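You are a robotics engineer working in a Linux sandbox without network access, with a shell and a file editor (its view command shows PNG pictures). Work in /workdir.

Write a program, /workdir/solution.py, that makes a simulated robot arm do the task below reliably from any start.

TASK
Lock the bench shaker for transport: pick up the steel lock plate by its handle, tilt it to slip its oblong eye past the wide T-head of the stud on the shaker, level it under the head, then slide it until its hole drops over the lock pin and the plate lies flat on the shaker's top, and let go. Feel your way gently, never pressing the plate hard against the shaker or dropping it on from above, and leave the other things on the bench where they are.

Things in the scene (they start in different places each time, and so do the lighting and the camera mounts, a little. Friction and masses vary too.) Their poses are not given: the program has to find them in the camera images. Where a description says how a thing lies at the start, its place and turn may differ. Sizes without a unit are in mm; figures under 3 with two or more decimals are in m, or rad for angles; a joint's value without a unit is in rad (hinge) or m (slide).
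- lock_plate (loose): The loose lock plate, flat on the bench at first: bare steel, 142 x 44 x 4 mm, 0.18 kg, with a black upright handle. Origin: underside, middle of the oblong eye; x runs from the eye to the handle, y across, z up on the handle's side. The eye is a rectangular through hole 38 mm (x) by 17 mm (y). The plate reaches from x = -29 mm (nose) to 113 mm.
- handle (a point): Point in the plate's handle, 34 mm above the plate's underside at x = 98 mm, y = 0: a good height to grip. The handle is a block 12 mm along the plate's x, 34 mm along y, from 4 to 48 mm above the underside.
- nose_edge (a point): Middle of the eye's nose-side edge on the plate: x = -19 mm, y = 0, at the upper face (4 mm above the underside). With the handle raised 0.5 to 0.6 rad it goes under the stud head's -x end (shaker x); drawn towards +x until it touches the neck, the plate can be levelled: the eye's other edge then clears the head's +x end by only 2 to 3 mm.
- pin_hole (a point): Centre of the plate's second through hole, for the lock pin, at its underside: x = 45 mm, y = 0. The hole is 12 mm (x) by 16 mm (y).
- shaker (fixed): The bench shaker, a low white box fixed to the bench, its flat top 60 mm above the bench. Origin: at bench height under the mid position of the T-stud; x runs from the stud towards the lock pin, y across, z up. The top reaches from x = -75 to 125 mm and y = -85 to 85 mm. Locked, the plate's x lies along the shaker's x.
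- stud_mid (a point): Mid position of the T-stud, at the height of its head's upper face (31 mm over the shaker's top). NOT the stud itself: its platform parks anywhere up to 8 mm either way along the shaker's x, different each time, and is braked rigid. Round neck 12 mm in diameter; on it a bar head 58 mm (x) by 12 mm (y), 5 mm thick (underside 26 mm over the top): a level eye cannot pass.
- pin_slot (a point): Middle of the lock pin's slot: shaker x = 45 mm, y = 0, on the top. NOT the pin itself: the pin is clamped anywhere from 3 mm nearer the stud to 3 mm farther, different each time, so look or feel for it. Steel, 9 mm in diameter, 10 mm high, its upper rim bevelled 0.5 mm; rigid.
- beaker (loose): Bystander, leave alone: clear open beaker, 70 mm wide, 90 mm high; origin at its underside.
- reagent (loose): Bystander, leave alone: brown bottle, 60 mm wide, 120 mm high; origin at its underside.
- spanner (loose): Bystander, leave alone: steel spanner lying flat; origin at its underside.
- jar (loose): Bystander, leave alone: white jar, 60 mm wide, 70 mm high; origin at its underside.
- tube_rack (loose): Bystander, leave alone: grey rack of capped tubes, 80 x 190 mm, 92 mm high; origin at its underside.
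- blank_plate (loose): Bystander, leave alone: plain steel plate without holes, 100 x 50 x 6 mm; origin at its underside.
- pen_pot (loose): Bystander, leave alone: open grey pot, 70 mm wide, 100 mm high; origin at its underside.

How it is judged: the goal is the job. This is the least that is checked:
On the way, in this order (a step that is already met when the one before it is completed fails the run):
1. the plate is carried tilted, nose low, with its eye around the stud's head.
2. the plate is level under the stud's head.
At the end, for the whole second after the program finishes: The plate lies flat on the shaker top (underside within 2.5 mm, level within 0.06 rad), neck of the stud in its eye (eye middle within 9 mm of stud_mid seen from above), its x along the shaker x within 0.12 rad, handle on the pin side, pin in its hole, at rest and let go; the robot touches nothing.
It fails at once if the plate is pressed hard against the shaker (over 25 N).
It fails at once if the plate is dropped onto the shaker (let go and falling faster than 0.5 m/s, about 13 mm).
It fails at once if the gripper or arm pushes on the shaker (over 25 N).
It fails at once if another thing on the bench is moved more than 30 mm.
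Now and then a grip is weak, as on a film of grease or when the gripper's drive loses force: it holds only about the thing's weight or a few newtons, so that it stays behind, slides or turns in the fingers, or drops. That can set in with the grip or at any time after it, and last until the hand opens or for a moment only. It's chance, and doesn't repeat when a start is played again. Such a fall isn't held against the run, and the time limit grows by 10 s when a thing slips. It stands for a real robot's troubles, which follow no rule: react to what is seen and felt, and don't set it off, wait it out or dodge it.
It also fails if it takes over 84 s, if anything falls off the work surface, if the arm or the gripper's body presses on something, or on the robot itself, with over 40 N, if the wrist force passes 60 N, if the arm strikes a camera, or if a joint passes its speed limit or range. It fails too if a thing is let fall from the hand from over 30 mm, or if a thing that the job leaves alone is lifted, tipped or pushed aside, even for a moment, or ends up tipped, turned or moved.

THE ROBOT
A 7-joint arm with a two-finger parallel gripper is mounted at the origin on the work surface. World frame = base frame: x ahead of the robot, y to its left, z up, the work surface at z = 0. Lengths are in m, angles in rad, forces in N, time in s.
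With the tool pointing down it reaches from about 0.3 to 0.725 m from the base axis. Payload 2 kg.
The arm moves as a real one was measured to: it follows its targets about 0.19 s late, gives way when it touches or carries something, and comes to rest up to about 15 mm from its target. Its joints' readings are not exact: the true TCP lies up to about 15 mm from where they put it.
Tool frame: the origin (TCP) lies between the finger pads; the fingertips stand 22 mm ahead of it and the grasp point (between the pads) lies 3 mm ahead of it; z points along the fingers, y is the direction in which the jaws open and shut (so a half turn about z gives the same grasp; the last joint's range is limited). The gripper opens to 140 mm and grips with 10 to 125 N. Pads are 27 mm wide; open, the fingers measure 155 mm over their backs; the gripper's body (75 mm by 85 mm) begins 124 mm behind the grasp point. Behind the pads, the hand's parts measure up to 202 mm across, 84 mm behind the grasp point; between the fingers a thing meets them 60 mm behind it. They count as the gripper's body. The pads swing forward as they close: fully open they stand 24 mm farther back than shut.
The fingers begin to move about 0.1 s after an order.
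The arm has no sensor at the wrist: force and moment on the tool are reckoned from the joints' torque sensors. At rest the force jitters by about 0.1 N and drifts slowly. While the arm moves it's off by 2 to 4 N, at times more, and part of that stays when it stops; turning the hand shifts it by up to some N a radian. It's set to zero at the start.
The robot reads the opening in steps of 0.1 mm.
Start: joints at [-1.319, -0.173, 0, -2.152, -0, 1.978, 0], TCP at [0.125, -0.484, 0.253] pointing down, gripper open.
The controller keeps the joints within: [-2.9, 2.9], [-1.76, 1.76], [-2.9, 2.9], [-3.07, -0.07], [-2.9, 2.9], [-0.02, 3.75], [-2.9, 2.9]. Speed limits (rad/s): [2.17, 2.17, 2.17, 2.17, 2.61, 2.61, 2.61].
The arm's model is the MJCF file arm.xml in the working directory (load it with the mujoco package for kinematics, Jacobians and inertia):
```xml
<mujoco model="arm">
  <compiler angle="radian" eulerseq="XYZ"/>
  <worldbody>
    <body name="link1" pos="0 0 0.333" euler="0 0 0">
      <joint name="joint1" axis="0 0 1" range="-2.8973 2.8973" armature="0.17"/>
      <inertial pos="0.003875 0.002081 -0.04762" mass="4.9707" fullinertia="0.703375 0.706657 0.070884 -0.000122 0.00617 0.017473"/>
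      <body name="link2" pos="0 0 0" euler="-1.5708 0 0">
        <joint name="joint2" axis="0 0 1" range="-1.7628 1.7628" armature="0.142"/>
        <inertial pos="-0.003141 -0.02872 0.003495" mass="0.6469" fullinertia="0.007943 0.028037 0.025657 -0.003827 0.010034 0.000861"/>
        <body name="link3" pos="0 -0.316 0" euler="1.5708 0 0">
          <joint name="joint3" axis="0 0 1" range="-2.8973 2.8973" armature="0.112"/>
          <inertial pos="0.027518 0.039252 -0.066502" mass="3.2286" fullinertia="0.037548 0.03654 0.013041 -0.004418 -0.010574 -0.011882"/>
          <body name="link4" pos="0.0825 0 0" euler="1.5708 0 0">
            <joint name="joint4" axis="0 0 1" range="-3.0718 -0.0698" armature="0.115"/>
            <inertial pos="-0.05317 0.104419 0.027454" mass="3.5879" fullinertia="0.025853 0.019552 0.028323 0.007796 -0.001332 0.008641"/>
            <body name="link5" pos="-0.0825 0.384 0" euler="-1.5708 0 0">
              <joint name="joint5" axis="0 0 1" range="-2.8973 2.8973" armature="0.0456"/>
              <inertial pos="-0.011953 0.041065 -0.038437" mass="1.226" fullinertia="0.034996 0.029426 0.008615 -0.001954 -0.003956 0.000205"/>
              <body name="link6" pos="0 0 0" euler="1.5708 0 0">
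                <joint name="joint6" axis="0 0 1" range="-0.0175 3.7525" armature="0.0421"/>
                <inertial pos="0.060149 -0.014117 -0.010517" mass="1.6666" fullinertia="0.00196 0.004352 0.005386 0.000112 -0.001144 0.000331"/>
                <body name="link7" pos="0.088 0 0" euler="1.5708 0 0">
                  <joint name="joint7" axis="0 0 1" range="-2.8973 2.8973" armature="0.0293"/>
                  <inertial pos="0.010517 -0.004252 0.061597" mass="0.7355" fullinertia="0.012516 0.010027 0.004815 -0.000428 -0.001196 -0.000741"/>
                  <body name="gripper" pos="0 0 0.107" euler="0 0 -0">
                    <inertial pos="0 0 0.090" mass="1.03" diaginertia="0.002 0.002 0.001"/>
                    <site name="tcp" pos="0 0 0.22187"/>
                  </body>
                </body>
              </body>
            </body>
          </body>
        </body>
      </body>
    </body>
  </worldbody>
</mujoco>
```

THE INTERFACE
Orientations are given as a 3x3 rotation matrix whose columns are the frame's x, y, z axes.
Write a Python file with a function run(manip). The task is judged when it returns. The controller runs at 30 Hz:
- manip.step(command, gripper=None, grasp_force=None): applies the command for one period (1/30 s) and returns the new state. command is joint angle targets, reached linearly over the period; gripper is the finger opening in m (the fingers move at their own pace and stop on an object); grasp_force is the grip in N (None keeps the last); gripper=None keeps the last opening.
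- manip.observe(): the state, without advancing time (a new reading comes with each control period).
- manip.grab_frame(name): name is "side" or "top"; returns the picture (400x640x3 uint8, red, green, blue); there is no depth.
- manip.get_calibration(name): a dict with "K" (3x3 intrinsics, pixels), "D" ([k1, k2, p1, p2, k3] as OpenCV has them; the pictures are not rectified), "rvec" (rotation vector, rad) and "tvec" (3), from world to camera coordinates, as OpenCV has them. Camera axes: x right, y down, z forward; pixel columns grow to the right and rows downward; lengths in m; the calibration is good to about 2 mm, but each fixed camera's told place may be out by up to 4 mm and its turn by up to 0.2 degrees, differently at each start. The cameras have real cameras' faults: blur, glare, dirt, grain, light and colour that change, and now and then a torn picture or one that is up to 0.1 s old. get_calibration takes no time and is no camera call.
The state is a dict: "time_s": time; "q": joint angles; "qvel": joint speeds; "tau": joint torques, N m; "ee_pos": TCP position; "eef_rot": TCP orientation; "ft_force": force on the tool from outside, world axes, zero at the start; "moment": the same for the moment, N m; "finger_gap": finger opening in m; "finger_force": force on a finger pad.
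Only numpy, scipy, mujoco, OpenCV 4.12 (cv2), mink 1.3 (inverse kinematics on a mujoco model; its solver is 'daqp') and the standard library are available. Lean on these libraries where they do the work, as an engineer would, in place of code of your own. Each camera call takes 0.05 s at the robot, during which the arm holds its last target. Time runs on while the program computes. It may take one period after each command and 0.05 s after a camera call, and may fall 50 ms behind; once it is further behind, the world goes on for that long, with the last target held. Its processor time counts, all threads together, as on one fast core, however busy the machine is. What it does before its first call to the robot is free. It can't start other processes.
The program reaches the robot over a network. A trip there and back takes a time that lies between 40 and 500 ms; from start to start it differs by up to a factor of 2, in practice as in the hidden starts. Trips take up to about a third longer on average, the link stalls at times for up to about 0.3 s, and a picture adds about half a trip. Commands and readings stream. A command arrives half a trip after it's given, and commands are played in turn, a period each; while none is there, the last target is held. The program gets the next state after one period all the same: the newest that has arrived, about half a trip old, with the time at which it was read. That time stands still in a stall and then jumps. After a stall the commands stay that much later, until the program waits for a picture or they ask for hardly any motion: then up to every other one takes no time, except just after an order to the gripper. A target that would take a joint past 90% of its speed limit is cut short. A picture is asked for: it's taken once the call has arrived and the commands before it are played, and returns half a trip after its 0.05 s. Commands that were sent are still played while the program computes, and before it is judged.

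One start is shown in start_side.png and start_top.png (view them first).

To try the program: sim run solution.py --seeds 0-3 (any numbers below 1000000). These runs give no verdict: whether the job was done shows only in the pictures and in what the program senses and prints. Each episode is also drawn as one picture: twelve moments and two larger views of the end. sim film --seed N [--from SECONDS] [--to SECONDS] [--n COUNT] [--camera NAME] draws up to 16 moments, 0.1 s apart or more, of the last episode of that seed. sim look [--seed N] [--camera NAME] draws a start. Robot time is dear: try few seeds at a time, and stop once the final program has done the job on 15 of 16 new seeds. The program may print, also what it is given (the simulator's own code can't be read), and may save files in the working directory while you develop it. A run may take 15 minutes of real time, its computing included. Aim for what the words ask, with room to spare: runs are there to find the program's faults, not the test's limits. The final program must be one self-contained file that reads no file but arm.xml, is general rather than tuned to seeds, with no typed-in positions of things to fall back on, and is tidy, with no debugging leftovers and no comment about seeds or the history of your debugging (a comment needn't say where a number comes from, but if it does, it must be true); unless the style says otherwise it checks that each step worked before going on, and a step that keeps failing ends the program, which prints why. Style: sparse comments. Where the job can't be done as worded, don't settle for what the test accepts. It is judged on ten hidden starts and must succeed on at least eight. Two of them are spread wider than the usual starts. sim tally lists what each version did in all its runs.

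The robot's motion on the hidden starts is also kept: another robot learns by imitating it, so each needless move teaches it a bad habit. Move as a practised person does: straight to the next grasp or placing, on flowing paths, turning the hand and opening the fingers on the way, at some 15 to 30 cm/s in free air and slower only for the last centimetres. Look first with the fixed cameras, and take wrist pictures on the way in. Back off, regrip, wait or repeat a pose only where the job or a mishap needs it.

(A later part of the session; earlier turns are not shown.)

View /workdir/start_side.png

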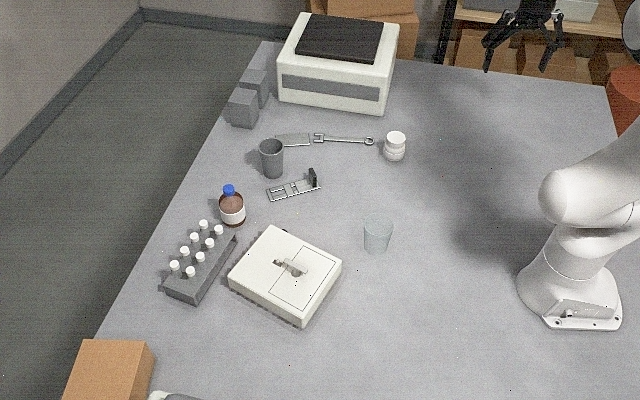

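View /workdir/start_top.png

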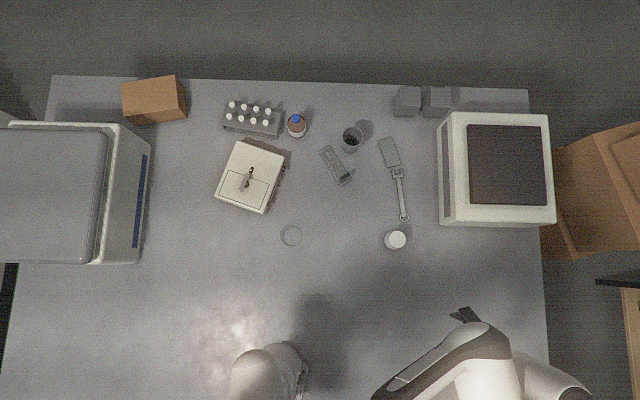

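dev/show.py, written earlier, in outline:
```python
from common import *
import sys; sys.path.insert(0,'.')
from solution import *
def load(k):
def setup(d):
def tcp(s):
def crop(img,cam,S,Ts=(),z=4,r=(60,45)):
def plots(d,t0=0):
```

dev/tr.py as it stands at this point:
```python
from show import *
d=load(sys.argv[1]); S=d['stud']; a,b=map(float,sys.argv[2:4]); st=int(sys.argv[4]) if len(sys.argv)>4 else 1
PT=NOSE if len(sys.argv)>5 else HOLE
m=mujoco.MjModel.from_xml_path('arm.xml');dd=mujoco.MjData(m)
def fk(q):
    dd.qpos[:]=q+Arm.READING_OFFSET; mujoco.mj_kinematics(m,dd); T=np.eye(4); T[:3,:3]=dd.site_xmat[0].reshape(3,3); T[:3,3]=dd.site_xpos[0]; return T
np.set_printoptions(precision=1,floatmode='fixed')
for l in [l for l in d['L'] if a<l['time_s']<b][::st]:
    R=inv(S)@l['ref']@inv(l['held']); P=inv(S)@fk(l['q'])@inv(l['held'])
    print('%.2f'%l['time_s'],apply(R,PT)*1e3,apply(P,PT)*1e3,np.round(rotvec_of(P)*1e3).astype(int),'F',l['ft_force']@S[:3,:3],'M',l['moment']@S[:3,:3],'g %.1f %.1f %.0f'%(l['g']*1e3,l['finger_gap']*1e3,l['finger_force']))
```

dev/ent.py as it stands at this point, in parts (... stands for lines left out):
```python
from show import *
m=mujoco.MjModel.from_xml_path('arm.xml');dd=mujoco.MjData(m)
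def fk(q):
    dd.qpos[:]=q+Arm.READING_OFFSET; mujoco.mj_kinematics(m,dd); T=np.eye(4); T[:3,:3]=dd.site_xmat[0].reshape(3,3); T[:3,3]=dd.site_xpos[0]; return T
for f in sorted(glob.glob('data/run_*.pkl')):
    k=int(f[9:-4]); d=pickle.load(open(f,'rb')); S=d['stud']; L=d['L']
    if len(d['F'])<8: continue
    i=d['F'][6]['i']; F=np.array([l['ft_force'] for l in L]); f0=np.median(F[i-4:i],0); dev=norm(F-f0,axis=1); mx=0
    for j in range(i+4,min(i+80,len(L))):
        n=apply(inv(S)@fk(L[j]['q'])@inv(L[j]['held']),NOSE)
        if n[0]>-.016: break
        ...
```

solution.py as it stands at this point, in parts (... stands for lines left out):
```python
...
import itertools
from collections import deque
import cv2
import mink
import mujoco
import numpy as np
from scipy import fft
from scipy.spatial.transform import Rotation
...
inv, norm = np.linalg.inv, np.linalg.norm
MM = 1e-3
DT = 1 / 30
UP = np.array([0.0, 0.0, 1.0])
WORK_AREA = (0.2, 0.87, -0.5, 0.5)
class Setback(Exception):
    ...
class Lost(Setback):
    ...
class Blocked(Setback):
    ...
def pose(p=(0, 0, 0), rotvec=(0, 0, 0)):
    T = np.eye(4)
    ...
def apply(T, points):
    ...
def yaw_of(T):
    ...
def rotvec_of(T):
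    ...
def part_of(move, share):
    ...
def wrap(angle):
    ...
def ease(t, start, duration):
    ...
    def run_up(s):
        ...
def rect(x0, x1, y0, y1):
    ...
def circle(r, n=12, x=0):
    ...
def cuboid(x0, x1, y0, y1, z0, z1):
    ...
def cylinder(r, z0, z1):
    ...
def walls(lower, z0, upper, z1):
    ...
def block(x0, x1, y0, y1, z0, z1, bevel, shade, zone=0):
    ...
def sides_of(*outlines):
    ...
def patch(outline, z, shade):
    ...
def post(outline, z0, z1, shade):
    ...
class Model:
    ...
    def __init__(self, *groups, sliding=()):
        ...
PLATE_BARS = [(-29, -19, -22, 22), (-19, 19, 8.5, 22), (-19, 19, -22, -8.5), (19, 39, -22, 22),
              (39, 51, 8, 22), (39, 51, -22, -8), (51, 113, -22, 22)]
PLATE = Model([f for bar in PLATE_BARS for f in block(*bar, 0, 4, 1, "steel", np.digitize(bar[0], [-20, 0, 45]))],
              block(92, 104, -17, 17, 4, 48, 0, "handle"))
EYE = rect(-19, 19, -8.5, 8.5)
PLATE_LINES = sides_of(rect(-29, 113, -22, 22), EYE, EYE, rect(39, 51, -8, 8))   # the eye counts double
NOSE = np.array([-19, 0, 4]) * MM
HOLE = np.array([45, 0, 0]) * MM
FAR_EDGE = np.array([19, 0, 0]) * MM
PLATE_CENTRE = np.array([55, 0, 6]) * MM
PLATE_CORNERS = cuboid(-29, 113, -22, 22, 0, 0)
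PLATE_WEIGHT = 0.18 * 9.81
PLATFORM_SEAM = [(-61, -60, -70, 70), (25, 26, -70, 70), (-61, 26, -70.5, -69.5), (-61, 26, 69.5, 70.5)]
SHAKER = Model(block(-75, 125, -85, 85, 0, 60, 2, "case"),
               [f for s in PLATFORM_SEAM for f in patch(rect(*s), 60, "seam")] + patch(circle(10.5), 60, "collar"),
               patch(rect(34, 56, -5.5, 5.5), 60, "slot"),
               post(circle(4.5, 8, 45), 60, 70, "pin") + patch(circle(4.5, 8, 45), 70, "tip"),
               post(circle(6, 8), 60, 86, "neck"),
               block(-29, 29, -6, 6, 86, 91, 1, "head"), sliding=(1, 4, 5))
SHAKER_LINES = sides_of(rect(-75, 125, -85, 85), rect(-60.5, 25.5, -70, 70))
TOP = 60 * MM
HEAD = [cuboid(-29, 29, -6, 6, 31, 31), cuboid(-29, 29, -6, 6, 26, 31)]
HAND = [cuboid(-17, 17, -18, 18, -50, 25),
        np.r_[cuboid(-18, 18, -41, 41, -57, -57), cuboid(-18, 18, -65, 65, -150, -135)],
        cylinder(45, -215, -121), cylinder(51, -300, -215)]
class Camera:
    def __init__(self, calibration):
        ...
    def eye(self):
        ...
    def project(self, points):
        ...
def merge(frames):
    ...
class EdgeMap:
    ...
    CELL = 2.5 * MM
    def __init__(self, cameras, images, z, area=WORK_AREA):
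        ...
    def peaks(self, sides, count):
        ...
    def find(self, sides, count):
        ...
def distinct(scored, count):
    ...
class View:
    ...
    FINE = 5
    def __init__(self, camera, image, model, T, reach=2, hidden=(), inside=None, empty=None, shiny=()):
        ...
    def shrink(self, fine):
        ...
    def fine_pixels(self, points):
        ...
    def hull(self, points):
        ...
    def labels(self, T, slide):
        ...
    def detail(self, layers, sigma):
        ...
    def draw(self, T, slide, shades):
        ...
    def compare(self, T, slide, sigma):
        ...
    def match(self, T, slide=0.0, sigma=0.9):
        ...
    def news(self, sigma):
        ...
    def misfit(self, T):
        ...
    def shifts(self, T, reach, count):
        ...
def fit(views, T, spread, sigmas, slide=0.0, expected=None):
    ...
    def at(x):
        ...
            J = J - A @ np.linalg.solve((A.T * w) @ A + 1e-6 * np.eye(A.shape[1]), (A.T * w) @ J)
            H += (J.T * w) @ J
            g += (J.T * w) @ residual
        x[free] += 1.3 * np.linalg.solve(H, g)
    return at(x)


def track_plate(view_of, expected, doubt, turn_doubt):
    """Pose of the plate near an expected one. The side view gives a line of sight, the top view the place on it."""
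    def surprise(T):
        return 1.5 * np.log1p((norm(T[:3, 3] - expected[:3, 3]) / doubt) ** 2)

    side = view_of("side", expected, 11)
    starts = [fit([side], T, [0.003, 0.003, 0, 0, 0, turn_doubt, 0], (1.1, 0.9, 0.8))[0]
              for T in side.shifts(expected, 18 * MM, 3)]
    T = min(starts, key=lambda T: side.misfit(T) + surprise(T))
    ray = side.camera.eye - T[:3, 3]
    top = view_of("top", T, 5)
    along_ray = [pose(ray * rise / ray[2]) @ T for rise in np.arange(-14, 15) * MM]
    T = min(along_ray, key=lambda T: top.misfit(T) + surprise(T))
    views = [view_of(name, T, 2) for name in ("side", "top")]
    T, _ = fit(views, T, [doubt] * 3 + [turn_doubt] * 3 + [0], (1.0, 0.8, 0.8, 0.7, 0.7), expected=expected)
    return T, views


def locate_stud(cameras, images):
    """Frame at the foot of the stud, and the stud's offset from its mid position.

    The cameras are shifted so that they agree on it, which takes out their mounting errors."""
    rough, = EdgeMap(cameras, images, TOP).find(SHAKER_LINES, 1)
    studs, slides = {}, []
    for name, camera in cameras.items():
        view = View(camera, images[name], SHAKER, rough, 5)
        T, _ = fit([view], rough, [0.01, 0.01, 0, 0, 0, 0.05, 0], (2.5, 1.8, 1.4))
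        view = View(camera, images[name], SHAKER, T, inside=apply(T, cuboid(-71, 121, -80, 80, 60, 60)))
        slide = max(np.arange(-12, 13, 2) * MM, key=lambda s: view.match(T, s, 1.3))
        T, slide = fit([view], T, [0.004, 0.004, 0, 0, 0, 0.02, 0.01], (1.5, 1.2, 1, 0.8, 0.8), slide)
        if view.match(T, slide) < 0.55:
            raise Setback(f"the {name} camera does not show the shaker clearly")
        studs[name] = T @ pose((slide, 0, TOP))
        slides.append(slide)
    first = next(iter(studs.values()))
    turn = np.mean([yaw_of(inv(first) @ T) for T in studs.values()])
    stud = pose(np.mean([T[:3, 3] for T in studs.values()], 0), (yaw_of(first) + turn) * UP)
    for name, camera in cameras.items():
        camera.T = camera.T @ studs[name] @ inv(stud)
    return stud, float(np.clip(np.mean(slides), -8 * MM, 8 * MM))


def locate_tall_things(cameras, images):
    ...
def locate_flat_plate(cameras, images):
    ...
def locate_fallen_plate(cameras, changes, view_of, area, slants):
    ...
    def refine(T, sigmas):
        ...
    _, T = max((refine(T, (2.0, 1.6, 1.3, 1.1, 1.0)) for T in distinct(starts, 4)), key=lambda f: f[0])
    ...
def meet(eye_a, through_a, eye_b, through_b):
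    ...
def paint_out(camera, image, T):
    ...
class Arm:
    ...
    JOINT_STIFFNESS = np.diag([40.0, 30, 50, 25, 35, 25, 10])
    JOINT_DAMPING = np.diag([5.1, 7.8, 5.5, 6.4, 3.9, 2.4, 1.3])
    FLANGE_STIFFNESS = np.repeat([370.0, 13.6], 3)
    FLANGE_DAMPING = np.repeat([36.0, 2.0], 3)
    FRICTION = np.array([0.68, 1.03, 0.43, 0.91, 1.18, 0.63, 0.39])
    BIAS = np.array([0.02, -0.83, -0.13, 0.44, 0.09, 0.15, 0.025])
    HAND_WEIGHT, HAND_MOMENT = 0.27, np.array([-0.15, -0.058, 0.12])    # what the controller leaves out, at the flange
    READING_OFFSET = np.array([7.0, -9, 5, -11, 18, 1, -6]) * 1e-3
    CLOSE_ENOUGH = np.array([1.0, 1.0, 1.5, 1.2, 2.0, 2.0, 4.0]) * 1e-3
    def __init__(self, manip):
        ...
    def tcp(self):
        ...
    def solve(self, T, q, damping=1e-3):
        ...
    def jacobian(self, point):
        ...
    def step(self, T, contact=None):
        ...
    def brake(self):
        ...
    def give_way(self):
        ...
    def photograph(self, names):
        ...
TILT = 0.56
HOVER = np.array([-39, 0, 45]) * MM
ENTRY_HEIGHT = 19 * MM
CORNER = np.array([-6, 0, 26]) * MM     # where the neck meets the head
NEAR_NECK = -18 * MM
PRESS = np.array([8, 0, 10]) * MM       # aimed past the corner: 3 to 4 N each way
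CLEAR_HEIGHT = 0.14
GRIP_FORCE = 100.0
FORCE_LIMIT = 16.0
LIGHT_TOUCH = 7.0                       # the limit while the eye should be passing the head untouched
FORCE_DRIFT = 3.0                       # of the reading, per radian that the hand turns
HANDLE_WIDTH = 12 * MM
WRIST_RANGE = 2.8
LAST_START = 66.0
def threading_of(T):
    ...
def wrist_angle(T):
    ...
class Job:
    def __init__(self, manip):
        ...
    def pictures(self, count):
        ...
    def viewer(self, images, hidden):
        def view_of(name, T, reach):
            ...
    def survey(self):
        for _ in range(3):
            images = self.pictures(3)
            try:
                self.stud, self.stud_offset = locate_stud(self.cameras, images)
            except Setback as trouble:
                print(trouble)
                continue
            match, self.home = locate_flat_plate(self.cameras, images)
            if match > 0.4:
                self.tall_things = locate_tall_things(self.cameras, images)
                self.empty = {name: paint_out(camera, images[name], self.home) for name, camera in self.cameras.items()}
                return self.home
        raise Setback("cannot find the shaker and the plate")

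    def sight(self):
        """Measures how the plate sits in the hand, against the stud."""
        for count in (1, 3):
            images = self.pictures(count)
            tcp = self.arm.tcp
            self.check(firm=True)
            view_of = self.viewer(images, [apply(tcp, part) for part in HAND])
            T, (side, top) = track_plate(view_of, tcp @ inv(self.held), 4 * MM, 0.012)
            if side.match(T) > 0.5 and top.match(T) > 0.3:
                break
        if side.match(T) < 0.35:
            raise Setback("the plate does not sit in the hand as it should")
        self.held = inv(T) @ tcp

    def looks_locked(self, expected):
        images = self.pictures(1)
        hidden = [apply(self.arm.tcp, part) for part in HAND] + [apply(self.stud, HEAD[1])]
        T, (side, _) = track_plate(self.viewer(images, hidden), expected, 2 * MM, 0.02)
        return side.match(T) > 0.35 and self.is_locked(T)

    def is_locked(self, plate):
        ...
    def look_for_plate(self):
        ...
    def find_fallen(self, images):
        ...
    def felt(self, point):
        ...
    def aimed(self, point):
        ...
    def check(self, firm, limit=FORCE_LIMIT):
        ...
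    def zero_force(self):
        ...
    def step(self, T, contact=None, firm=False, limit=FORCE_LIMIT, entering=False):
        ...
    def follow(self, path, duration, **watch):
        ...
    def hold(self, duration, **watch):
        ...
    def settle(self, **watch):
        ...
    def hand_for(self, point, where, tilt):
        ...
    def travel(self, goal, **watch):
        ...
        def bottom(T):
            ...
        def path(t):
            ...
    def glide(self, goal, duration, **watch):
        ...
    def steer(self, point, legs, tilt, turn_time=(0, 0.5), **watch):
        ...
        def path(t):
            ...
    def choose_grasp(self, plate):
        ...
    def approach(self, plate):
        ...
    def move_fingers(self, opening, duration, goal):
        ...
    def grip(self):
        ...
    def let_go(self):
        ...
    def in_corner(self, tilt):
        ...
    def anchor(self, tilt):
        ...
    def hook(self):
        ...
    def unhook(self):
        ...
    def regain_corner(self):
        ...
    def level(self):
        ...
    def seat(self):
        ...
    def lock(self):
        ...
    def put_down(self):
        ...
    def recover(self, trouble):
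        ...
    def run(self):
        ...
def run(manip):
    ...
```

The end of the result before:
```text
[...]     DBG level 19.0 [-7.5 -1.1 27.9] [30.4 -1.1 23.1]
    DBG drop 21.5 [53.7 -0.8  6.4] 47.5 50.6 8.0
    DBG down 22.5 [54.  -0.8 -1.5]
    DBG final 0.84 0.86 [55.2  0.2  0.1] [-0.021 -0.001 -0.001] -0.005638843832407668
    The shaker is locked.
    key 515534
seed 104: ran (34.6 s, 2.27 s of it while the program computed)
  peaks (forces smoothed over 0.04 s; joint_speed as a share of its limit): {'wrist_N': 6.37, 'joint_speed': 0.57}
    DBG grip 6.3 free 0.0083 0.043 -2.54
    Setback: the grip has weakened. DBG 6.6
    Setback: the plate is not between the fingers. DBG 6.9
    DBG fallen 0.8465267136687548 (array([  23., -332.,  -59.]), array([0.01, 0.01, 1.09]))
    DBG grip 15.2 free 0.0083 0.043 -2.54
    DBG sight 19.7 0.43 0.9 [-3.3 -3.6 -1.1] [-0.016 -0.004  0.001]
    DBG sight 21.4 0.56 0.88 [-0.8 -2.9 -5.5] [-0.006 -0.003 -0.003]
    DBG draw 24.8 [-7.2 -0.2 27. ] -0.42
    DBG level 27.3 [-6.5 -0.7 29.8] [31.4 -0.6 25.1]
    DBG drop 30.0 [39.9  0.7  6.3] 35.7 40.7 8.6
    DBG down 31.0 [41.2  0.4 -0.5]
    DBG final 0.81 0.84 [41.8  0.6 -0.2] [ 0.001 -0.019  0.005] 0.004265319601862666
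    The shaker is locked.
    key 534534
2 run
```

```bash
cd /workdir && cat > dev/sight.py <<'E'
from show import *
m=mujoco.MjModel.from_xml_path('arm.xml');dd=mujoco.MjData(m)
def fk(q):
    dd.qpos[:]=q+Arm.READING_OFFSET; mujoco.mj_kinematics(m,dd); T=np.eye(4); T[:3,:3]=dd.site_xmat[0].reshape(3,3); T[:3,3]=dd.site_xpos[0]; return T
def case(d):
    cams,sc,S=setup(d); _,home=locate_flat_plate(cams,sc); empty={n:paint_out(c,sc[n],home) for n,c in cams.items()}
    groups={}
    for f in d['F'][6:]:
        if f['s']['finger_force']>50: groups.setdefault(f['i'],[]).append(f)
    return cams,S,empty,list(groups.values())
if __name__=='__main__':
  ims=[]
  for k in sys.argv[1:]:
    d=load(k); cams,S,empty,G=case(d); g=G[0]
    for fs in ([g[:2],g[2:]] if len(g)>2 else [g]):
        images={n:merge([f['img'] for f in fs if f['name']==n]) for n in cams}; H=fk(fs[-1]['s']['q']); E=H@inv(fs[0]['held'])
        vo=lambda n,T,r: View(cams[n],images[n],PLATE,T,r,[apply(H,p) for p in HAND],empty=empty[n],shiny=[apply(S,p) for p in HEAD])
        T,V=track_plate(vo,E,.004,.012); print(k,[round(v.match(T),2) for v in V],1e3*(apply(inv(S)@T,NOSE)-apply(inv(S)@E,NOSE)))
        for n in cams:
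            im=np.dstack([images[n].clip(0,255).astype('u1')]*3)
            ims+= [crop(im,cams[n],S,z=4,r=(50,45)),crop(im,cams[n],S,[E,T],z=4,r=(50,45))]
  cv2.imwrite('/tmp/a.png',grid(ims,4))
E
python dev/sight.py 515534 534534
```

View /tmp/a.png

```text
515534 [np.float64(0.93), np.float64(0.22)] [-0.949 10.216 -1.654]
515534 [np.float64(0.94), np.float64(0.25)] [-0.625 10.657 -0.356]
534534 [np.float64(0.43), np.float64(0.9)] [-3.34  -3.607 -1.089]
534534 [np.float64(0.56), np.float64(0.88)] [-0.836 -2.854 -5.531]
```

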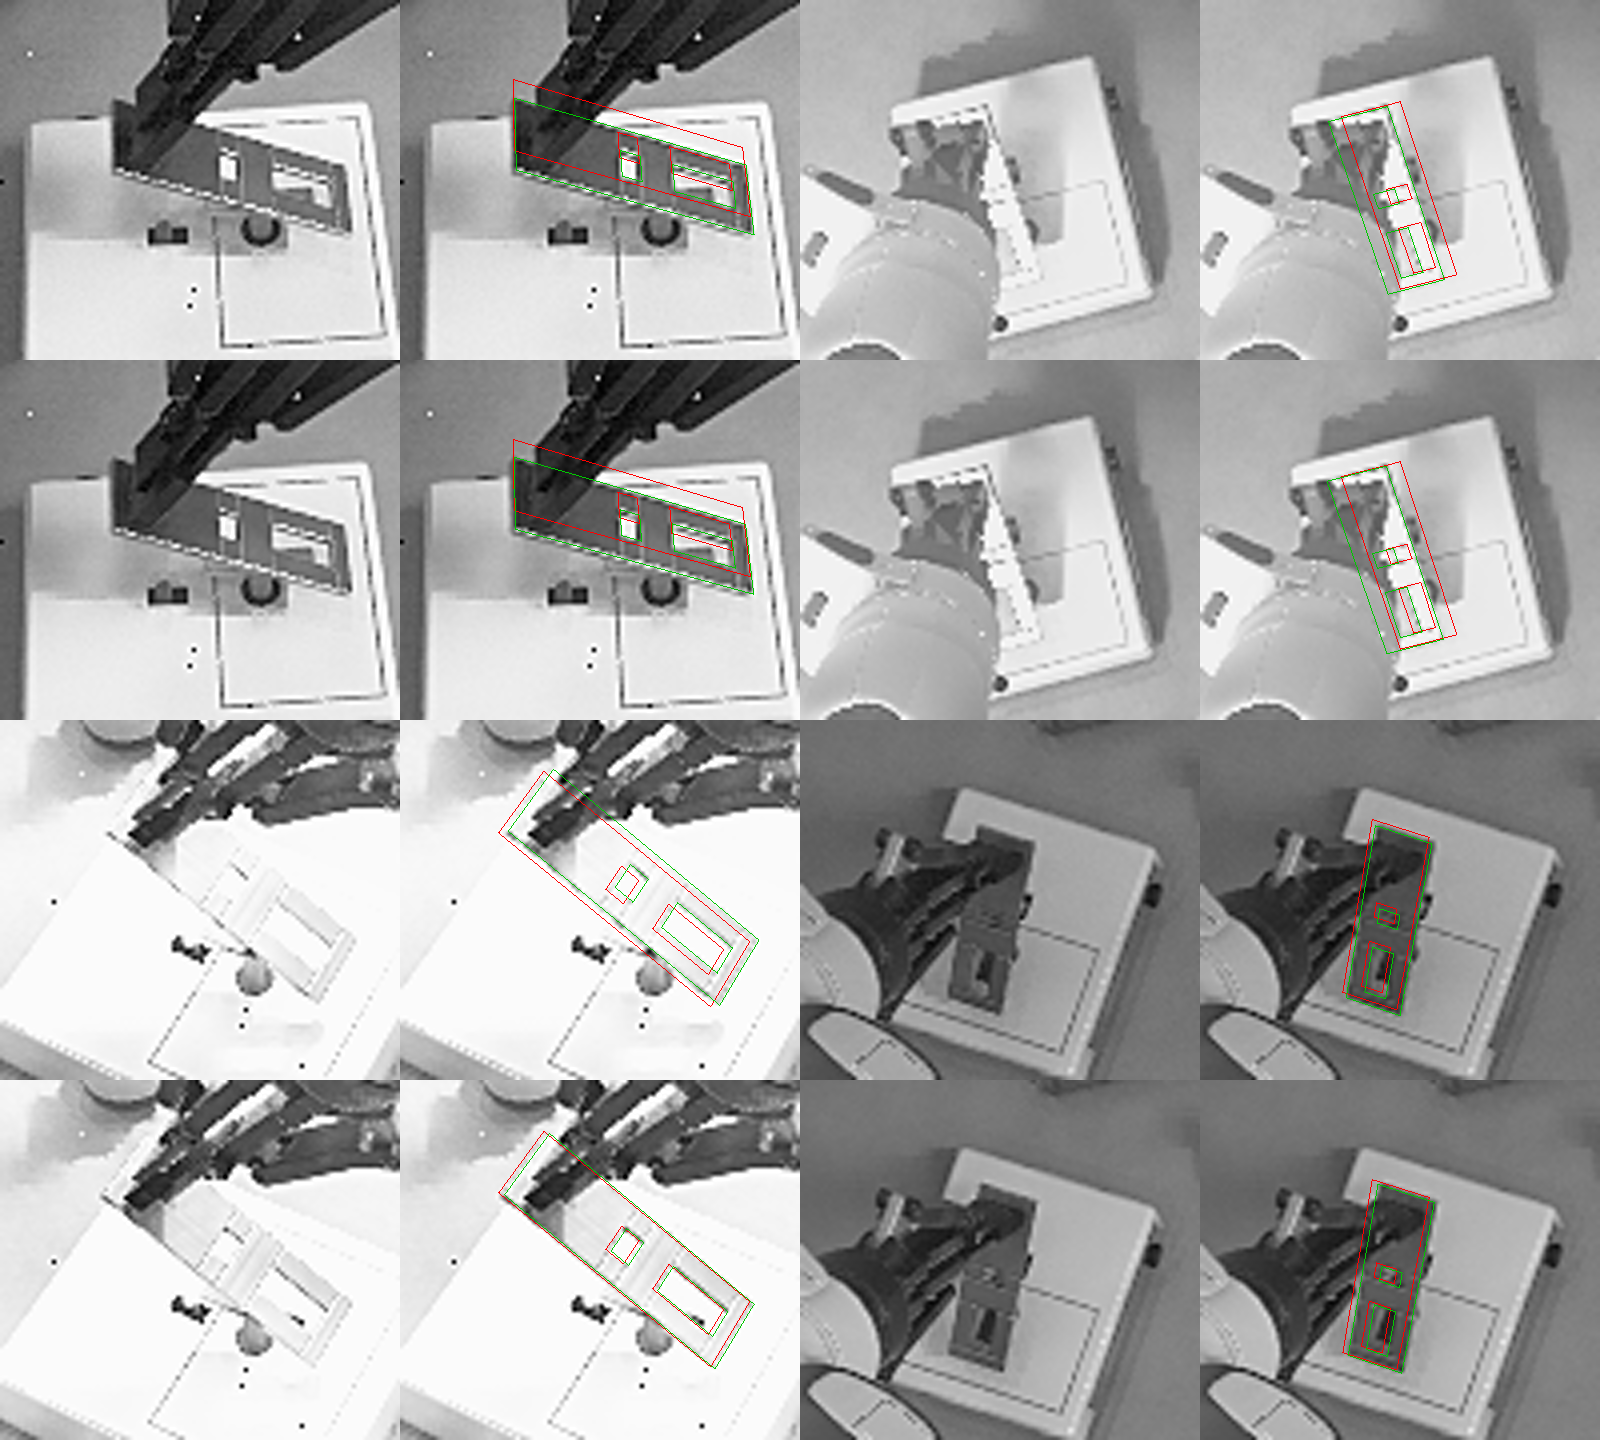

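```bash
cd /workdir && python dev/tr.py 534534 18.2 21.8 1 n | cut -c1-110; python - <<'E'
import sys; sys.path.insert(0,'dev')
from sight import *
d=load(534534)
for f in d['F'][6:]:
    if f['s']['finger_force']>50: print(f['name'],round(f['s']['time_s'],2),fk(f['s']['q'])[:3,3]*1e3)
d=load(515534); cams,sc,S=setup(d); mt,P=locate_flat_plate(cams,sc); print(mt,P[:3,3],yaw_of(P))
ims=[]
for n in cams:
    im=np.dstack([sc[n].clip(0,255).astype('u1')]*3)
    ims+=[crop(im,cams[n],P,z=5,r=(50,45)),crop(im,cams[n],P,[P],z=5,r=(50,45))]
cv2.imwrite('/tmp/a.png',grid(ims,2))
for l in [l for l in d['L'] if 4.6<l['time_s']<6.6][::2]:
    print('%.2f'%l['time_s'],(inv(P)@l['ref'])[:3,3]*1e3,(inv(P)@fk(l['q']))[:3,3]*1e3,l['ft_force'].round(1),round(l['finger_gap'],4),round(l['finger_force']))
E
```

View /tmp/a.png

```text
18.22 [-39.0  -0.0  74.8] [-38.8  -3.3  86.9] [   0 -556    7] F [-2.6  1.1 -2.2] M [ 0.1  1.2 -0.1] g 0.0 8.2
18.24 [-39.0  -0.0  72.2] [-38.6  -2.0  86.0] [   1 -559    4] F [-2.8  1.1 -2.1] M [ 0.0  1.3 -0.1] g 0.0 8.2
18.28 [-39.0  -0.0  69.6] [-38.1  -0.4  84.2] [   1 -561   -1] F [-3.0  1.3 -2.2] M [ 0.0  1.2 -0.1] g 0.0 8.2
18.32 [-39.0  -0.0  66.9] [-37.7   0.4  82.5] [   2 -563   -3] F [-2.9  1.5 -1.6] M [-0.0  1.2 -0.1] g 0.0 8.2
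18.35 [-39.0  -0.0  64.2] [-37.4   0.9  80.5] [   2 -563   -5] F [-3.2  1.3 -1.6] M [ 0.0  1.1 -0.2] g 0.0 8.2
18.38 [-39.0  -0.0  61.5] [-37.2   1.1  78.3] [   2 -564   -5] F [-3.2  2.0 -2.0] M [ 0.0  1.2 -0.1] g 0.0 8.2
18.42 [-39.0  -0.0  59.0] [-37.1   1.1  75.7] [   2 -563   -4] F [-3.1  2.0 -1.8] M [-0.1  1.1 -0.1] g 0.0 8.2
18.45 [-39.0  -0.0  56.6] [-37.2   0.9  73.0] [   2 -563   -4] F [-3.2  1.4 -2.0] M [-0.1  1.2 -0.2] g 0.0 8.2
18.48 [-39.0  -0.0  54.4] [-37.4   0.6  70.0] [   1 -562   -3] F [-3.2  1.1 -2.3] M [-0.1  1.2 -0.2] g 0.0 8.2
18.52 [-39.0  -0.0  52.4] [-37.7   0.5  67.0] [   1 -562   -2] F [-3.6  0.9 -2.2] M [-0.1  1.2 -0.2] g 0.0 8.2
18.55 [-39.0  -0.0  50.7] [-37.9   0.4  64.0] [   1 -561   -1] F [-3.5  0.8 -2.6] M [-0.1  1.2 -0.2] g 0.0 8.2
18.58 [-39.0  -0.0  49.2] [-38.2   0.4  61.1] [   1 -561   -1] F [-2.9  0.9 -2.1] M [-0.1  1.2 -0.2] g 0.0 8.2
18.62 [-39.0  -0.0  47.9] [-38.4   0.4  58.4] [   1 -561   -1] F [-3.1  1.4 -2.3] M [-0.1  1.2 -0.1] g 0.0 8.2
18.65 [-39.0  -0.0  46.9] [-38.5   0.4  55.9] [   1 -560    0] F [-2.5  1.5 -2.2] M [-0.1  1.2 -0.1] g 0.0 8.2
18.68 [-39.0  -0.0  46.2] [-38.6   0.4  53.6] [   1 -560    0] F [-3.0  1.1 -2.2] M [-0.1  1.2 -0.2] g 0.0 8.2
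18.72 [-39.0   0.0  45.6] [-38.6   0.4  51.6] [   1 -560    0] F [-2.9  1.4 -2.3] M [-0.1  1.2 -0.1] g 0.0 8.2
18.74 [-39.0   0.0  45.3] [-38.5   0.4  50.3] [   1 -560    0] F [-2.9  1.3 -2.0] M [-0.1  1.2 -0.1] g 0.0 8.2
18.78 [-39.0   0.0  45.1] [-38.5   0.4  48.5] [   1 -561    0] F [-3.5  1.4 -2.1] M [-0.1  1.2 -0.2] g 0.0 8.2
18.82 [-39.0   0.0  45.0] [-38.4   0.3  47.4] [   1 -561    0] F [-3.3  1.6 -2.3] M [-0.1  1.2 -0.1] g 0.0 8.2
18.85 [-39.0  -0.0  45.0] [-38.3   0.3  46.5] [   1 -561    0] F [-3.3  1.9 -2.1] M [-0.1  1.2 -0.1] g 0.0 8.2
18.88 [-39.0  -0.0  45.0] [-38.2   0.3  46.0] [   1 -561    0] F [-3.4  1.9 -1.9] M [-0.1  1.2 -0.1] g 0.0 8.2
18.92 [-39.0  -0.0  45.0] [-38.2   0.3  45.6] [   1 -561    0] F [-3.3  1.8 -2.1] M [-0.1  1.2 -0.1] g 0.0 8.2
18.95 [-39.0  -0.0  45.0] [-38.1   0.3  45.5] [   1 -561    0] F [-3.3  1.7 -2.1] M [-0.1  1.2 -0.2] g 0.0 8.2
18.98 [-39.0  -0.0  45.0] [-38.1   0.3  45.5] [   1 -561    0] F [-3.4  1.6 -1.8] M [-0.1  1.2 -0.2] g 0.0 8.2
19.02 [-39.0  -0.0  45.0] [-38.1   0.4  45.5] [   1 -561    0] F [-3.4  1.8 -1.8] M [-0.1  1.2 -0.1] g 0.0 8.2
19.05 [-39.0  -0.0  45.0] [-38.1   0.4  45.5] [   1 -561    0] F [-3.3  1.7 -2.0] M [-0.1  1.2 -0.1] g 0.0 8.2
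19.08 [-39.0  -0.0  45.0] [-38.1   0.4  45.5] [   1 -561    0] F [-3.4  1.8 -1.8] M [-0.1  1.2 -0.1] g 0.0 8.2
19.12 [-39.0  -0.0  45.0] [-38.1   0.4  45.5] [   1 -561    0] F [-3.4  1.7 -2.0] M [-0.1  1.2 -0.1] g 0.0 8.2
19.15 [-39.0  -0.0  45.0] [-38.1   0.4  45.5] [   1 -561    0] F [-3.3  1.7 -1.9] M [-0.1  1.2 -0.1] g 0.0 8.2
19.18 [-39.0  -0.0  45.0] [-38.1   0.4  45.5] [   1 -561    0] F [-3.4  1.7 -2.0] M [-0.1  1.2 -0.2] g 0.0 8.2
21.76 [-39.8  -2.9  39.5] [-38.9  -2.5  39.9] [  -4 -565   -5] F [-3.2  1.5 -2.0] M [-0.1  1.2 -0.1] g 0.0 7.4
21.79 [-39.8  -2.8  39.5] [-38.9  -2.5  39.9] [  -4 -565   -5] F [-3.1  1.7 -2.0] M [-0.1  1.2 -0.1] g 0.0 7.4
side 19.43 [592.634 146.606 200.822]
top 19.67 [592.633 146.604 200.823]
side 20.12 [592.574 146.572 200.75 ]
top 20.36 [592.58  146.571 200.76 ]
side 20.61 [592.576 146.573 200.754]
top 20.85 [592.575 146.574 200.753]
side 21.08 [592.577 146.57  200.751]
top 21.45 [592.579 146.561 200.753]
0.8343966368652199 [ 0.475 -0.241  0.   ] -3.021297800112205
4.63 [98.     0.    64.652] [ 97.958  -0.548 100.176] [-0.5 -0.5 -0.5] 0.054 0
4.70 [98.     0.    57.407] [97.922 -0.692 88.931] [ 0.4 -1.1 -0.6] 0.054 0
4.77 [98.     0.    51.725] [97.715 -0.861 78.228] [-0.2 -0.8 -1.4] 0.054 0
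4.83 [98.     0.    47.613] [97.464 -0.959 68.578] [ 0.7 -0.8 -0.9] 0.054 0
4.90 [98.     0.    44.965] [97.237 -0.951 60.339] [ 0.6 -0.9 -0.9] 0.054 0
4.97 [98.     0.    43.558] [97.066 -0.863 53.716] [ 0.4 -0.7 -1.4] 0.054 0
5.04 [98.     0.    43.054] [96.904 -0.738 48.286] [ 0.5 -1.2 -1.6] 0.054 0
5.10 [98.  0. 43.] [96.801 -0.665 45.49 ] [ 0.  -1.5 -1.6] 0.054 0
5.17 [98.  0. 43.] [96.721 -0.598 43.657] [ 0.6 -1.5 -1.5] 0.054 0
5.23 [98.  0. 43.] [96.681 -0.562 43.001] [ 0.7 -1.2 -1.3] 0.054 0
5.31 [98.  0. 43.] [96.63  -0.518 42.986] [ 0.8 -1.2 -1. ] 0.054 0
5.37 [98.  0. 43.] [96.634 -0.516 42.985] [ 0.7 -1.2 -1. ] 0.054 0
5.43 [98.  0. 43.] [96.65  -0.524 42.975] [ 0.7 -1.2 -0.9] 0.047 0
5.50 [98.  0. 43.] [96.661 -0.521 42.969] [ 0.8 -1.2 -1. ] 0.0391 0
5.57 [98.  0. 43.] [96.668 -0.516 42.971] [ 0.9 -1.3 -1.1] 0.0311 0
5.63 [98.  0. 43.] [96.656 -0.507 42.999] [ 0.8 -1.3 -1.1] 0.0231 0
5.70 [98.  0. 43.] [96.611 -0.472 43.083] [ 0.8 -1.2 -1. ] 0.0151 0
5.77 [98.  0. 43.] [96.586 -0.365 43.463] [ 0.3 -1.3 -1.5] 0.0091 71
5.83 [98.     0.    43.022] [96.561 -0.346 43.641] [ 0.6 -1.1 -1.9] 0.008 99
5.90 [98.     0.    43.562] [96.612 -0.388 43.602] [ 0.5 -1.2 -1.8] 0.008 99
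5.97 [98.     0.    45.447] [96.618 -0.392 43.595] [ 0.6 -1.1 -1.6] 0.008 99
6.03 [98.     0.    49.292] [96.613 -0.392 43.598] [ 0.5 -1.2 -1.7] 0.008 99
6.10 [98.     0.    55.472] [96.615 -0.381 43.602] [ 0.6 -1.2 -1.8] 0.008 99
6.17 [98.     0.    64.126] [96.541 -0.329 43.989] [ 0.4 -1.4 -3.3] 0.008 99
6.23 [98.     0.    75.157] [96.832 -0.569 45.646] [ 0.3 -1.3 -4.1] 0.008 99
6.30 [98.    0.   88.23] [97.051 -0.739 49.703] [-0.2 -0.8 -4.6] 0.008 99
6.37 [ 98.      0.    102.772] [96.971 -0.648 56.667] [ 0.2 -0.6 -4.9] 0.008 99
6.43 [ 98.      0.    117.973] [96.704 -0.391 66.536] [ 0.3 -0.6 -3.8] 0.008 99
6.50 [ 97.996  -0.006 132.848] [96.405 -0.097 78.999] [ 0.4 -0.2 -4. ] 0.008 99
6.57 [ 97.852  -0.243 146.514] [96.161  0.141 93.516] [-0.4 -1.6 -3.9] 0.008 99
```

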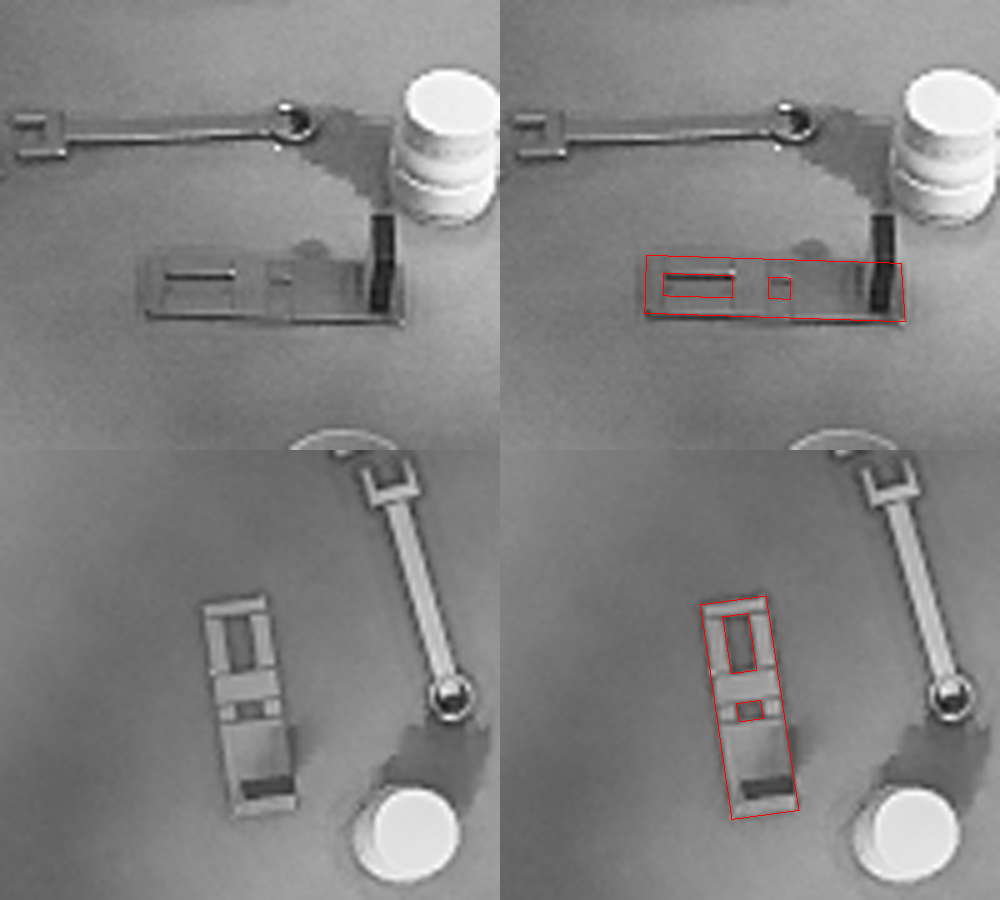

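```bash
cd /workdir && cp solution.py dev/v12.py && python - <<'E'
s=open('solution.py').read()
a=s.index('def track_plate'); b=s.index('def locate_stud')
s=s[:a]+'''def track_plate(view_of, expected, doubt, turn_doubt):
    """Pose of the plate near an expected one, and how well each view matches it.

    One view gives a line of sight and the other the place on it. Glare can blind either, so either may lead."""
    def surprise(T):
        return 1.5 * np.log1p((norm(T[:3, 3] - expected[:3, 3]) / doubt) ** 2)

    found = []
    for names in itertools.permutations(("side", "top")):
        first = view_of(names[0], expected, 11)
        starts = [fit([first], T, [0.003, 0.003, 0, 0, 0, turn_doubt, 0], (1.1, 0.9, 0.8))[0]
                  for T in first.shifts(expected, 18 * MM, 3)]
        T = min(starts, key=lambda T: first.misfit(T) + surprise(T))
        ray = first.camera.eye - T[:3, 3]
        second = view_of(names[1], T, 5)
        along_ray = [pose(ray * rise / ray[2]) @ T for rise in np.arange(-14, 15) * MM]
        T = min(along_ray, key=lambda T: second.misfit(T) + surprise(T))
        views = [view_of(name, T, 2) for name in names]
        T, _ = fit(views, T, [doubt] * 3 + [turn_doubt] * 3 + [0], (1.0, 0.8, 0.8, 0.7, 0.7), expected=expected)
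        found.append((T, [view.match(T) for view in views]))
        if min(found[-1][1]) > 0.6:
            break
    return max(found, key=lambda f: sum(f[1]))


'''+s[b:]
def rep(a,b):
    global s
    assert s.count(a)==1,a
    s=s.replace(a,b)
rep('''            T, (side, top) = track_plate(view_of, tcp @ inv(self.held), 4 * MM, 0.012)
            if side.match(T) > 0.5 and top.match(T) > 0.3:
                break
        if side.match(T) < 0.35:
''','''            T, matches = track_plate(view_of, tcp @ inv(self.held), 4 * MM, 0.012)
            if min(matches) > 0.15 and sum(matches) > 1:
                break
        if max(matches) < 0.45:
''')
rep('''        T, (side, _) = track_plate(self.viewer(images, hidden), expected, 2 * MM, 0.02)
        return side.match(T) > 0.35 and''','''        T, matches = track_plate(self.viewer(images, hidden), expected, 2 * MM, 0.02)
        return max(matches) > 0.4 and''')
open('solution.py','w').write(s)
E
cat > dev/glare.py <<'E'
from sight import *
import v12, solution
from multiprocessing import Pool
def blow(im,g): return np.clip(im*g,0,250).astype('f4')
def one(f):
    d=pickle.load(open(f,'rb')); k=int(f[9:-4]); out='%6d '%SEED.get(k,k)
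    try: cams,S,empty,G=case(d); fs=G[0][:2]
    except Exception as e: return out+repr(e)
    images={n:merge([f['img'] for f in fs if f['name']==n]) for n in cams}; H=fk(fs[-1]['s']['q']); E=H@inv(fs[0]['held'])
    def go(fn,im,em,E=E):
        vo=lambda n,T,r: View(cams[n],im[n],PLATE,T,r,[apply(H,p) for p in HAND],empty=em[n],shiny=[apply(S,p) for p in HEAD])
        T,M=fn(vo,E,.004,.012); M=[m if np.isscalar(m) else m.match(T) for m in M]
        return 1e3*apply(inv(S)@T,NOSE),M
    p0,M=go(v12.track_plate,images,empty); rng=np.random.default_rng(0)
    fm=lambda p,M:'[%5.1f %5.1f %5.1f] %.2f %.2f | '%(*(p-p0),*M)
    out+=fm(*go(track_plate,images,empty))
    for n in cams:
        im=dict(images); im[n]=(empty[n]+rng.normal(0,2,empty[n].shape)).astype('f4'); out+=fm(*go(track_plate,im,empty))
    im={n:(empty[n]+rng.normal(0,2,empty[n].shape)).astype('f4') for n in cams}; out+='none %.2f '%max(go(track_plate,im,empty)[1])
    out+='far '+fm(*go(track_plate,images,empty,S@pose((0,.03,0))@inv(S)@E))
    return out
print('same | side blind | top blind')
for o in Pool(4).map(one,sorted(glob.glob('data/run_*.pkl'))): print(o)
E
python dev/glare.py
cat > dev/expo.py <<'E'
from show import *
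from multiprocessing import Pool
src=open('solution.py').read().replace("        if view.match(T, slide) < 0.55:","        MS.append(view.match(T, slide))\n        if False:")
def one(f):
    g={'MS':[]}; exec(src,g); d=pickle.load(open(f,'rb')); k=int(f[9:-4]); out='%6d '%SEED.get(k,k); S0=None
    for gain in (1,1.25,1.6):
        cams={c:Camera(d['cal'][c]) for c in d['cal']}; sc={c:merge([f['img'] for f in d['F'][:6] if f['name']==c]) for c in cams}
        sc['side']=np.minimum(sc['side']*gain,250); g['MS'].clear()
        S,sl=g['locate_stud'](cams,sc); m,P=locate_flat_plate(cams,sc)
        if S0 is None: S0,P0=S,P
        out+='%.2f %.2f d%4.1f pl %.2f d%4.1f | '%(*g['MS'],norm((S-S0)[:3,3])*1e3,m,norm((P-P0)[:3,3])*1e3)
    return out
for o in Pool(4).map(one,sorted(glob.glob('data/run_*.pkl'))): print(o)
E
python dev/expo.py
```

```text
same | side blind | top blind
    19 IndexError('list index out of range')
     3 [  0.0  -0.1   0.2] 0.55 0.74 | [ -1.8  -3.8  14.2] 0.53 -97.74 | [-14.1  17.2  19.7] -15.89 0.51 | none -28.75 far [  7.7   7.2  -8.2] -0.48 0.34 | 
     4 [  0.0   0.0   0.0] 0.91 0.78 | [ -2.8  -4.1  10.1] 0.77 -22.17 | [ -3.0   4.6   8.8] 0.90 -23.63 | none -24.21 far [ -3.9   0.5  -3.6] 0.68 0.68 | 
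     6 [  0.0   0.0   0.0] 0.78 0.89 | [ -0.7  -0.1  -0.3] 0.88 -55.43 | [ -2.3   7.0  11.0] 0.77 -26.24 | none -91.23 far [  1.7   3.2 -11.3] -0.01 0.89 | 
    23 [  0.0   0.0   0.0] 0.92 0.89 | [ -3.7  -4.4  12.9] 0.86 -75.89 | [ -4.4   6.8  12.5] 0.91 -35.89 | none -41.83 far [ -5.9   0.8  -2.5] 0.61 0.64 | 
    11 [  0.0   0.0   0.0] 0.82 0.77 | [ -8.8  -5.3  12.2] -41.00 0.57 | [ -3.6   5.2   9.6] 0.81 -33.83 | none -38.39 far [ -0.2  25.3 -12.0] 0.44 -0.19 | 
515534 [  0.0   0.0   0.0] 0.93 0.22 | [ 12.1 -19.4   3.0] 0.14 -82.70 | [  0.7   8.2  12.5] 0.93 -39.86 | none -13.46 far [  0.3   3.9   5.8] 0.93 0.36 | 
     7 [  0.0   0.0   0.0] 0.92 0.92 | [ -3.3  -6.4  16.1] 0.90 -49.34 | [ -4.0   6.6  12.6] 0.92 -45.15 | none -45.15 far [  2.2   4.8 -12.3] -0.34 0.92 | 
    13 [  0.0   0.0   0.0] 0.67 0.89 | [-14.0  -2.6   0.1] -60.02 0.33 | [-12.4  10.3  14.2] -30.92 0.61 | none -23.81 far [ -4.0   8.7  16.3] 0.49 0.64 | 
    20 [  0.0   0.0   0.0] 0.84 0.89 | [ -1.6   0.7  -1.8] -44.36 0.84 | [ -1.8   8.8  13.6] 0.84 -11.61 | none -33.35 far [ -1.7   8.0  12.5] 0.29 0.84 | 
     0 [  0.0   0.0   0.0] 0.72 0.84 | [-16.0  -1.8  -2.7] -79.12 0.15 | [ -5.1   7.3  14.0] 0.70 -48.62 | none -111.06 far [ -3.6   5.6  10.8] 0.31 0.69 | 
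    21 [  0.0   0.0   0.0] 0.81 0.90 | [ -1.2  -4.5  14.1] 0.90 -153.02 | [ -5.2   6.9  12.8] 0.80 -29.84 | none -37.44 far [ -0.3   0.5   0.7] 0.80 0.90 | 
    16 [  0.0   0.0   0.0] 0.96 0.90 | [ -1.7  -1.6   5.2] 0.89 -54.05 | [ -2.4   7.7  12.7] 0.96 -46.57 | none -50.00 far [  1.9   4.9 -13.9] 0.18 0.89 | 
     5 [  0.0   0.0   0.0] 0.88 0.83 | [ -4.8  -4.8  13.9] 0.81 -37.03 | [ -3.2   6.4  11.5] 0.86 -41.93 | none -33.68 far [ -7.4   0.4  -4.6] 0.52 0.63 | 
    14 [  0.0   0.0   0.0] 0.95 0.65 | [ -4.4  -0.4   1.4] 0.74 -6.56 | [  0.1   8.5  11.5] 0.93 -12.11 | none -25.05 far [ -0.8   3.8 -16.0] 0.23 0.68 | 
    22 [  0.0   0.0   0.0] 0.89 0.89 | [ -2.3  -2.7   5.9] 0.89 -91.78 | [ -1.3   8.5  11.9] 0.88 -71.76 | none -53.84 far [  0.3   0.2  -5.3] 0.69 0.88 | 
    10 [  0.0   0.0   0.0] 0.82 0.85 | [ -1.6  -2.5   9.6] 0.84 -50.21 | [ -5.3   9.2  16.3] 0.80 -44.41 | none -14.12 far [ -1.2   0.2  -0.2] 0.80 0.83 | 
     8 [  0.0   0.2   0.5] 0.48 0.84 | [ -2.1  -0.9   3.7] 0.49 -56.21 | [  0.5   8.6  15.3] 0.85 -15.13 | none -14.84 far [-11.0  15.8  17.6] 0.14 0.37 | 
    15 [  0.0   0.0   0.0] 0.93 0.92 | [ -1.6  -3.7  10.1] 0.92 -75.00 | [ -4.2   5.8  11.6] 0.93 -85.79 | none -58.08 far [  0.7   1.1  -6.5] 0.66 0.91 | 
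    17 [  0.0   0.0   0.0] 0.84 0.80 | [ -4.3  -3.1  11.3] 0.72 -129.00 | [ -3.3   9.8  15.4] 0.83 -74.35 | none -13.19 far [ -7.1  -0.1  -4.8] 0.61 0.43 | 
     1 [  0.0  -0.1  -0.4] 0.55 0.87 | [ -4.4  -3.1   9.8] 0.49 -19.91 | [  1.0   8.4  14.1] 0.86 -28.51 | none -63.74 far [  3.5   6.7  13.2] 0.14 0.77 | 
     2 [  0.0   0.0   0.0] 0.82 0.89 | [ -1.5  -4.2  14.7] 0.88 -242.02 | [ -4.5   5.9   9.8] 0.80 -11.61 | none -145.06 far [ -1.2   0.7   0.8] 0.80 0.85 | 
    18 IndexError('list index out of range')
     9 [  0.0   0.0   0.0] 0.88 0.70 | [ -0.4  -1.3   3.7] 0.70 -109.46 | [ -0.4  11.3  16.5] 0.87 -16.28 | none -9.60 far [ -0.6  11.5  16.3] 0.14 0.85 | 
534534 [  0.0   0.0   0.0] 0.43 0.90 | [ -0.7  -2.3   8.0] 0.90 -1.71 | [ -3.4   6.6  12.2] 0.39 -89.82 | none -13.57 far [ -5.7   0.4  -4.7] 0.24 0.72 | 
    12 IndexError('list index out of range')
    19 0.88 0.87 d 0.0 pl 0.84 d 0.0 | 0.88 0.87 d 0.0 pl 0.80 d 0.3 | 0.87 0.87 d 0.0 pl 0.79 d 0.4 | 
     3 0.83 0.65 d 0.0 pl 0.80 d 0.0 | 0.83 0.65 d 0.0 pl 0.76 d 2.0 | 0.84 0.68 d 0.3 pl 0.81 d 1.0 | 
     4 0.87 0.89 d 0.0 pl 0.84 d 0.0 | 0.87 0.89 d 0.0 pl 0.83 d 0.1 | 0.87 0.89 d 0.0 pl 0.84 d 0.3 | 
     6 0.87 0.86 d 0.0 pl 0.84 d 0.0 | 0.87 0.86 d 0.0 pl 0.84 d 0.1 | 0.89 0.86 d 0.3 pl 0.84 d 0.4 | 
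    23 0.86 0.87 d 0.0 pl 0.88 d 0.0 | 0.86 0.87 d 0.0 pl 0.88 d 0.3 | 0.86 0.87 d 0.1 pl 0.88 d 0.2 | 
    11 0.89 0.93 d 0.0 pl 0.91 d 0.0 | 0.88 0.93 d 0.1 pl 0.90 d 0.4 | 0.86 0.93 d 0.3 pl 0.90 d 0.8 | 
515534 0.82 0.71 d 0.0 pl 0.84 d 0.0 | 0.80 0.71 d 0.3 pl 0.84 d 0.1 | 0.74 0.74 d 0.5 pl 0.85 d 0.0 | 
     7 0.88 0.82 d 0.0 pl 0.75 d 0.0 | 0.87 0.82 d 0.1 pl 0.75 d 0.7 | 0.84 0.82 d 0.3 pl 0.79 d 0.1 | 
    13 0.93 0.80 d 0.0 pl 0.85 d 0.0 | 0.93 0.80 d 0.0 pl 0.86 d 0.7 | 0.84 0.79 d 0.6 pl 0.85 d 0.9 | 
    20 0.87 0.81 d 0.0 pl 0.89 d 0.0 | 0.88 0.81 d 0.0 pl 0.89 d 0.2 | 0.89 0.81 d 0.1 pl 0.89 d 0.1 | 
     0 0.94 0.83 d 0.0 pl 0.77 d 0.0 | 0.92 0.83 d 0.1 pl 0.79 d 0.1 | 0.87 0.83 d 0.2 pl 0.79 d 0.2 | 
    21 0.86 0.84 d 0.0 pl 0.72 d 0.0 | 0.84 0.84 d 0.2 pl 0.71 d 0.1 | 0.32 0.84 d 2.3 pl 0.71 d 0.8 | 
    16 0.86 0.81 d 0.0 pl 0.82 d 0.0 | 0.86 0.81 d 0.1 pl 0.84 d 0.1 | 0.78 0.81 d 0.2 pl 0.86 d 0.3 | 
     5 0.88 0.72 d 0.0 pl 0.79 d 0.0 | 0.85 0.71 d 0.4 pl 0.80 d 0.2 | 0.81 0.71 d 0.2 pl 0.78 d 2.0 | 
    14 0.84 0.78 d 0.0 pl 0.91 d 0.0 | 0.79 0.79 d 0.3 pl 0.88 d 1.8 | 0.36 0.79 d 1.9 pl 0.89 d 1.6 | 
    22 0.82 0.78 d 0.0 pl 0.85 d 0.0 | 0.84 0.78 d 0.1 pl 0.85 d 0.0 | 0.88 0.77 d 0.5 pl 0.82 d 0.4 | 
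    10 0.81 0.81 d 0.0 pl 0.77 d 0.0 | 0.73 0.81 d 0.1 pl 0.77 d 0.5 | 0.30 0.84 d 5.8 pl 0.77 d 0.5 | 
     8 0.87 0.89 d 0.0 pl 0.86 d 0.0 | 0.87 0.89 d 0.1 pl 0.86 d 1.5 | 0.87 0.89 d 0.4 pl 0.87 d 1.2 | 
    15 0.85 0.90 d 0.0 pl 0.94 d 0.0 | 0.84 0.90 d 0.1 pl 0.93 d 0.4 | 0.73 0.90 d 0.2 pl 0.90 d 1.1 | 
    17 0.93 0.71 d 0.0 pl 0.84 d 0.0 | 0.88 0.71 d 0.1 pl 0.84 d 0.1 | 0.64 0.71 d 0.6 pl 0.85 d 0.1 | 
     1 0.82 0.80 d 0.0 pl 0.83 d 0.0 | 0.18 0.80 d 4.4 pl 0.83 d 0.4 | 0.21 0.80 d 3.3 pl 0.82 d 1.0 | 
     2 0.89 0.81 d 0.0 pl 0.69 d 0.0 | 0.90 0.81 d 0.1 pl 0.68 d 1.8 | 0.86 0.81 d 0.4 pl 0.78 d 0.9 | 
    18 0.85 0.92 d 0.0 pl 0.69 d 0.0 | 0.88 0.92 d 0.3 pl 0.69 d 0.3 | 0.86 0.92 d 0.4 pl 0.70 d 0.6 | 
     9 0.89 0.80 d 0.0 pl 0.82 d 0.0 | 0.71 0.79 d 0.9 pl 0.82 d 0.4 | 0.85 0.79 d 0.2 pl 0.82 d 0.6 | 
534534 0.86 0.86 d 0.0 pl 0.81 d 0.0 | 0.80 0.86 d 0.1 pl 0.78 d 1.5 | 0.70 0.86 d 0.7 pl 0.65 d 2.7 | 
    12 0.89 0.88 d 0.0 pl 0.83 d 0.0 | 0.90 0.88 d 0.0 pl 0.82 d 0.4 | 0.90 0.88 d 0.1 pl 0.81 d 0.7 |
```

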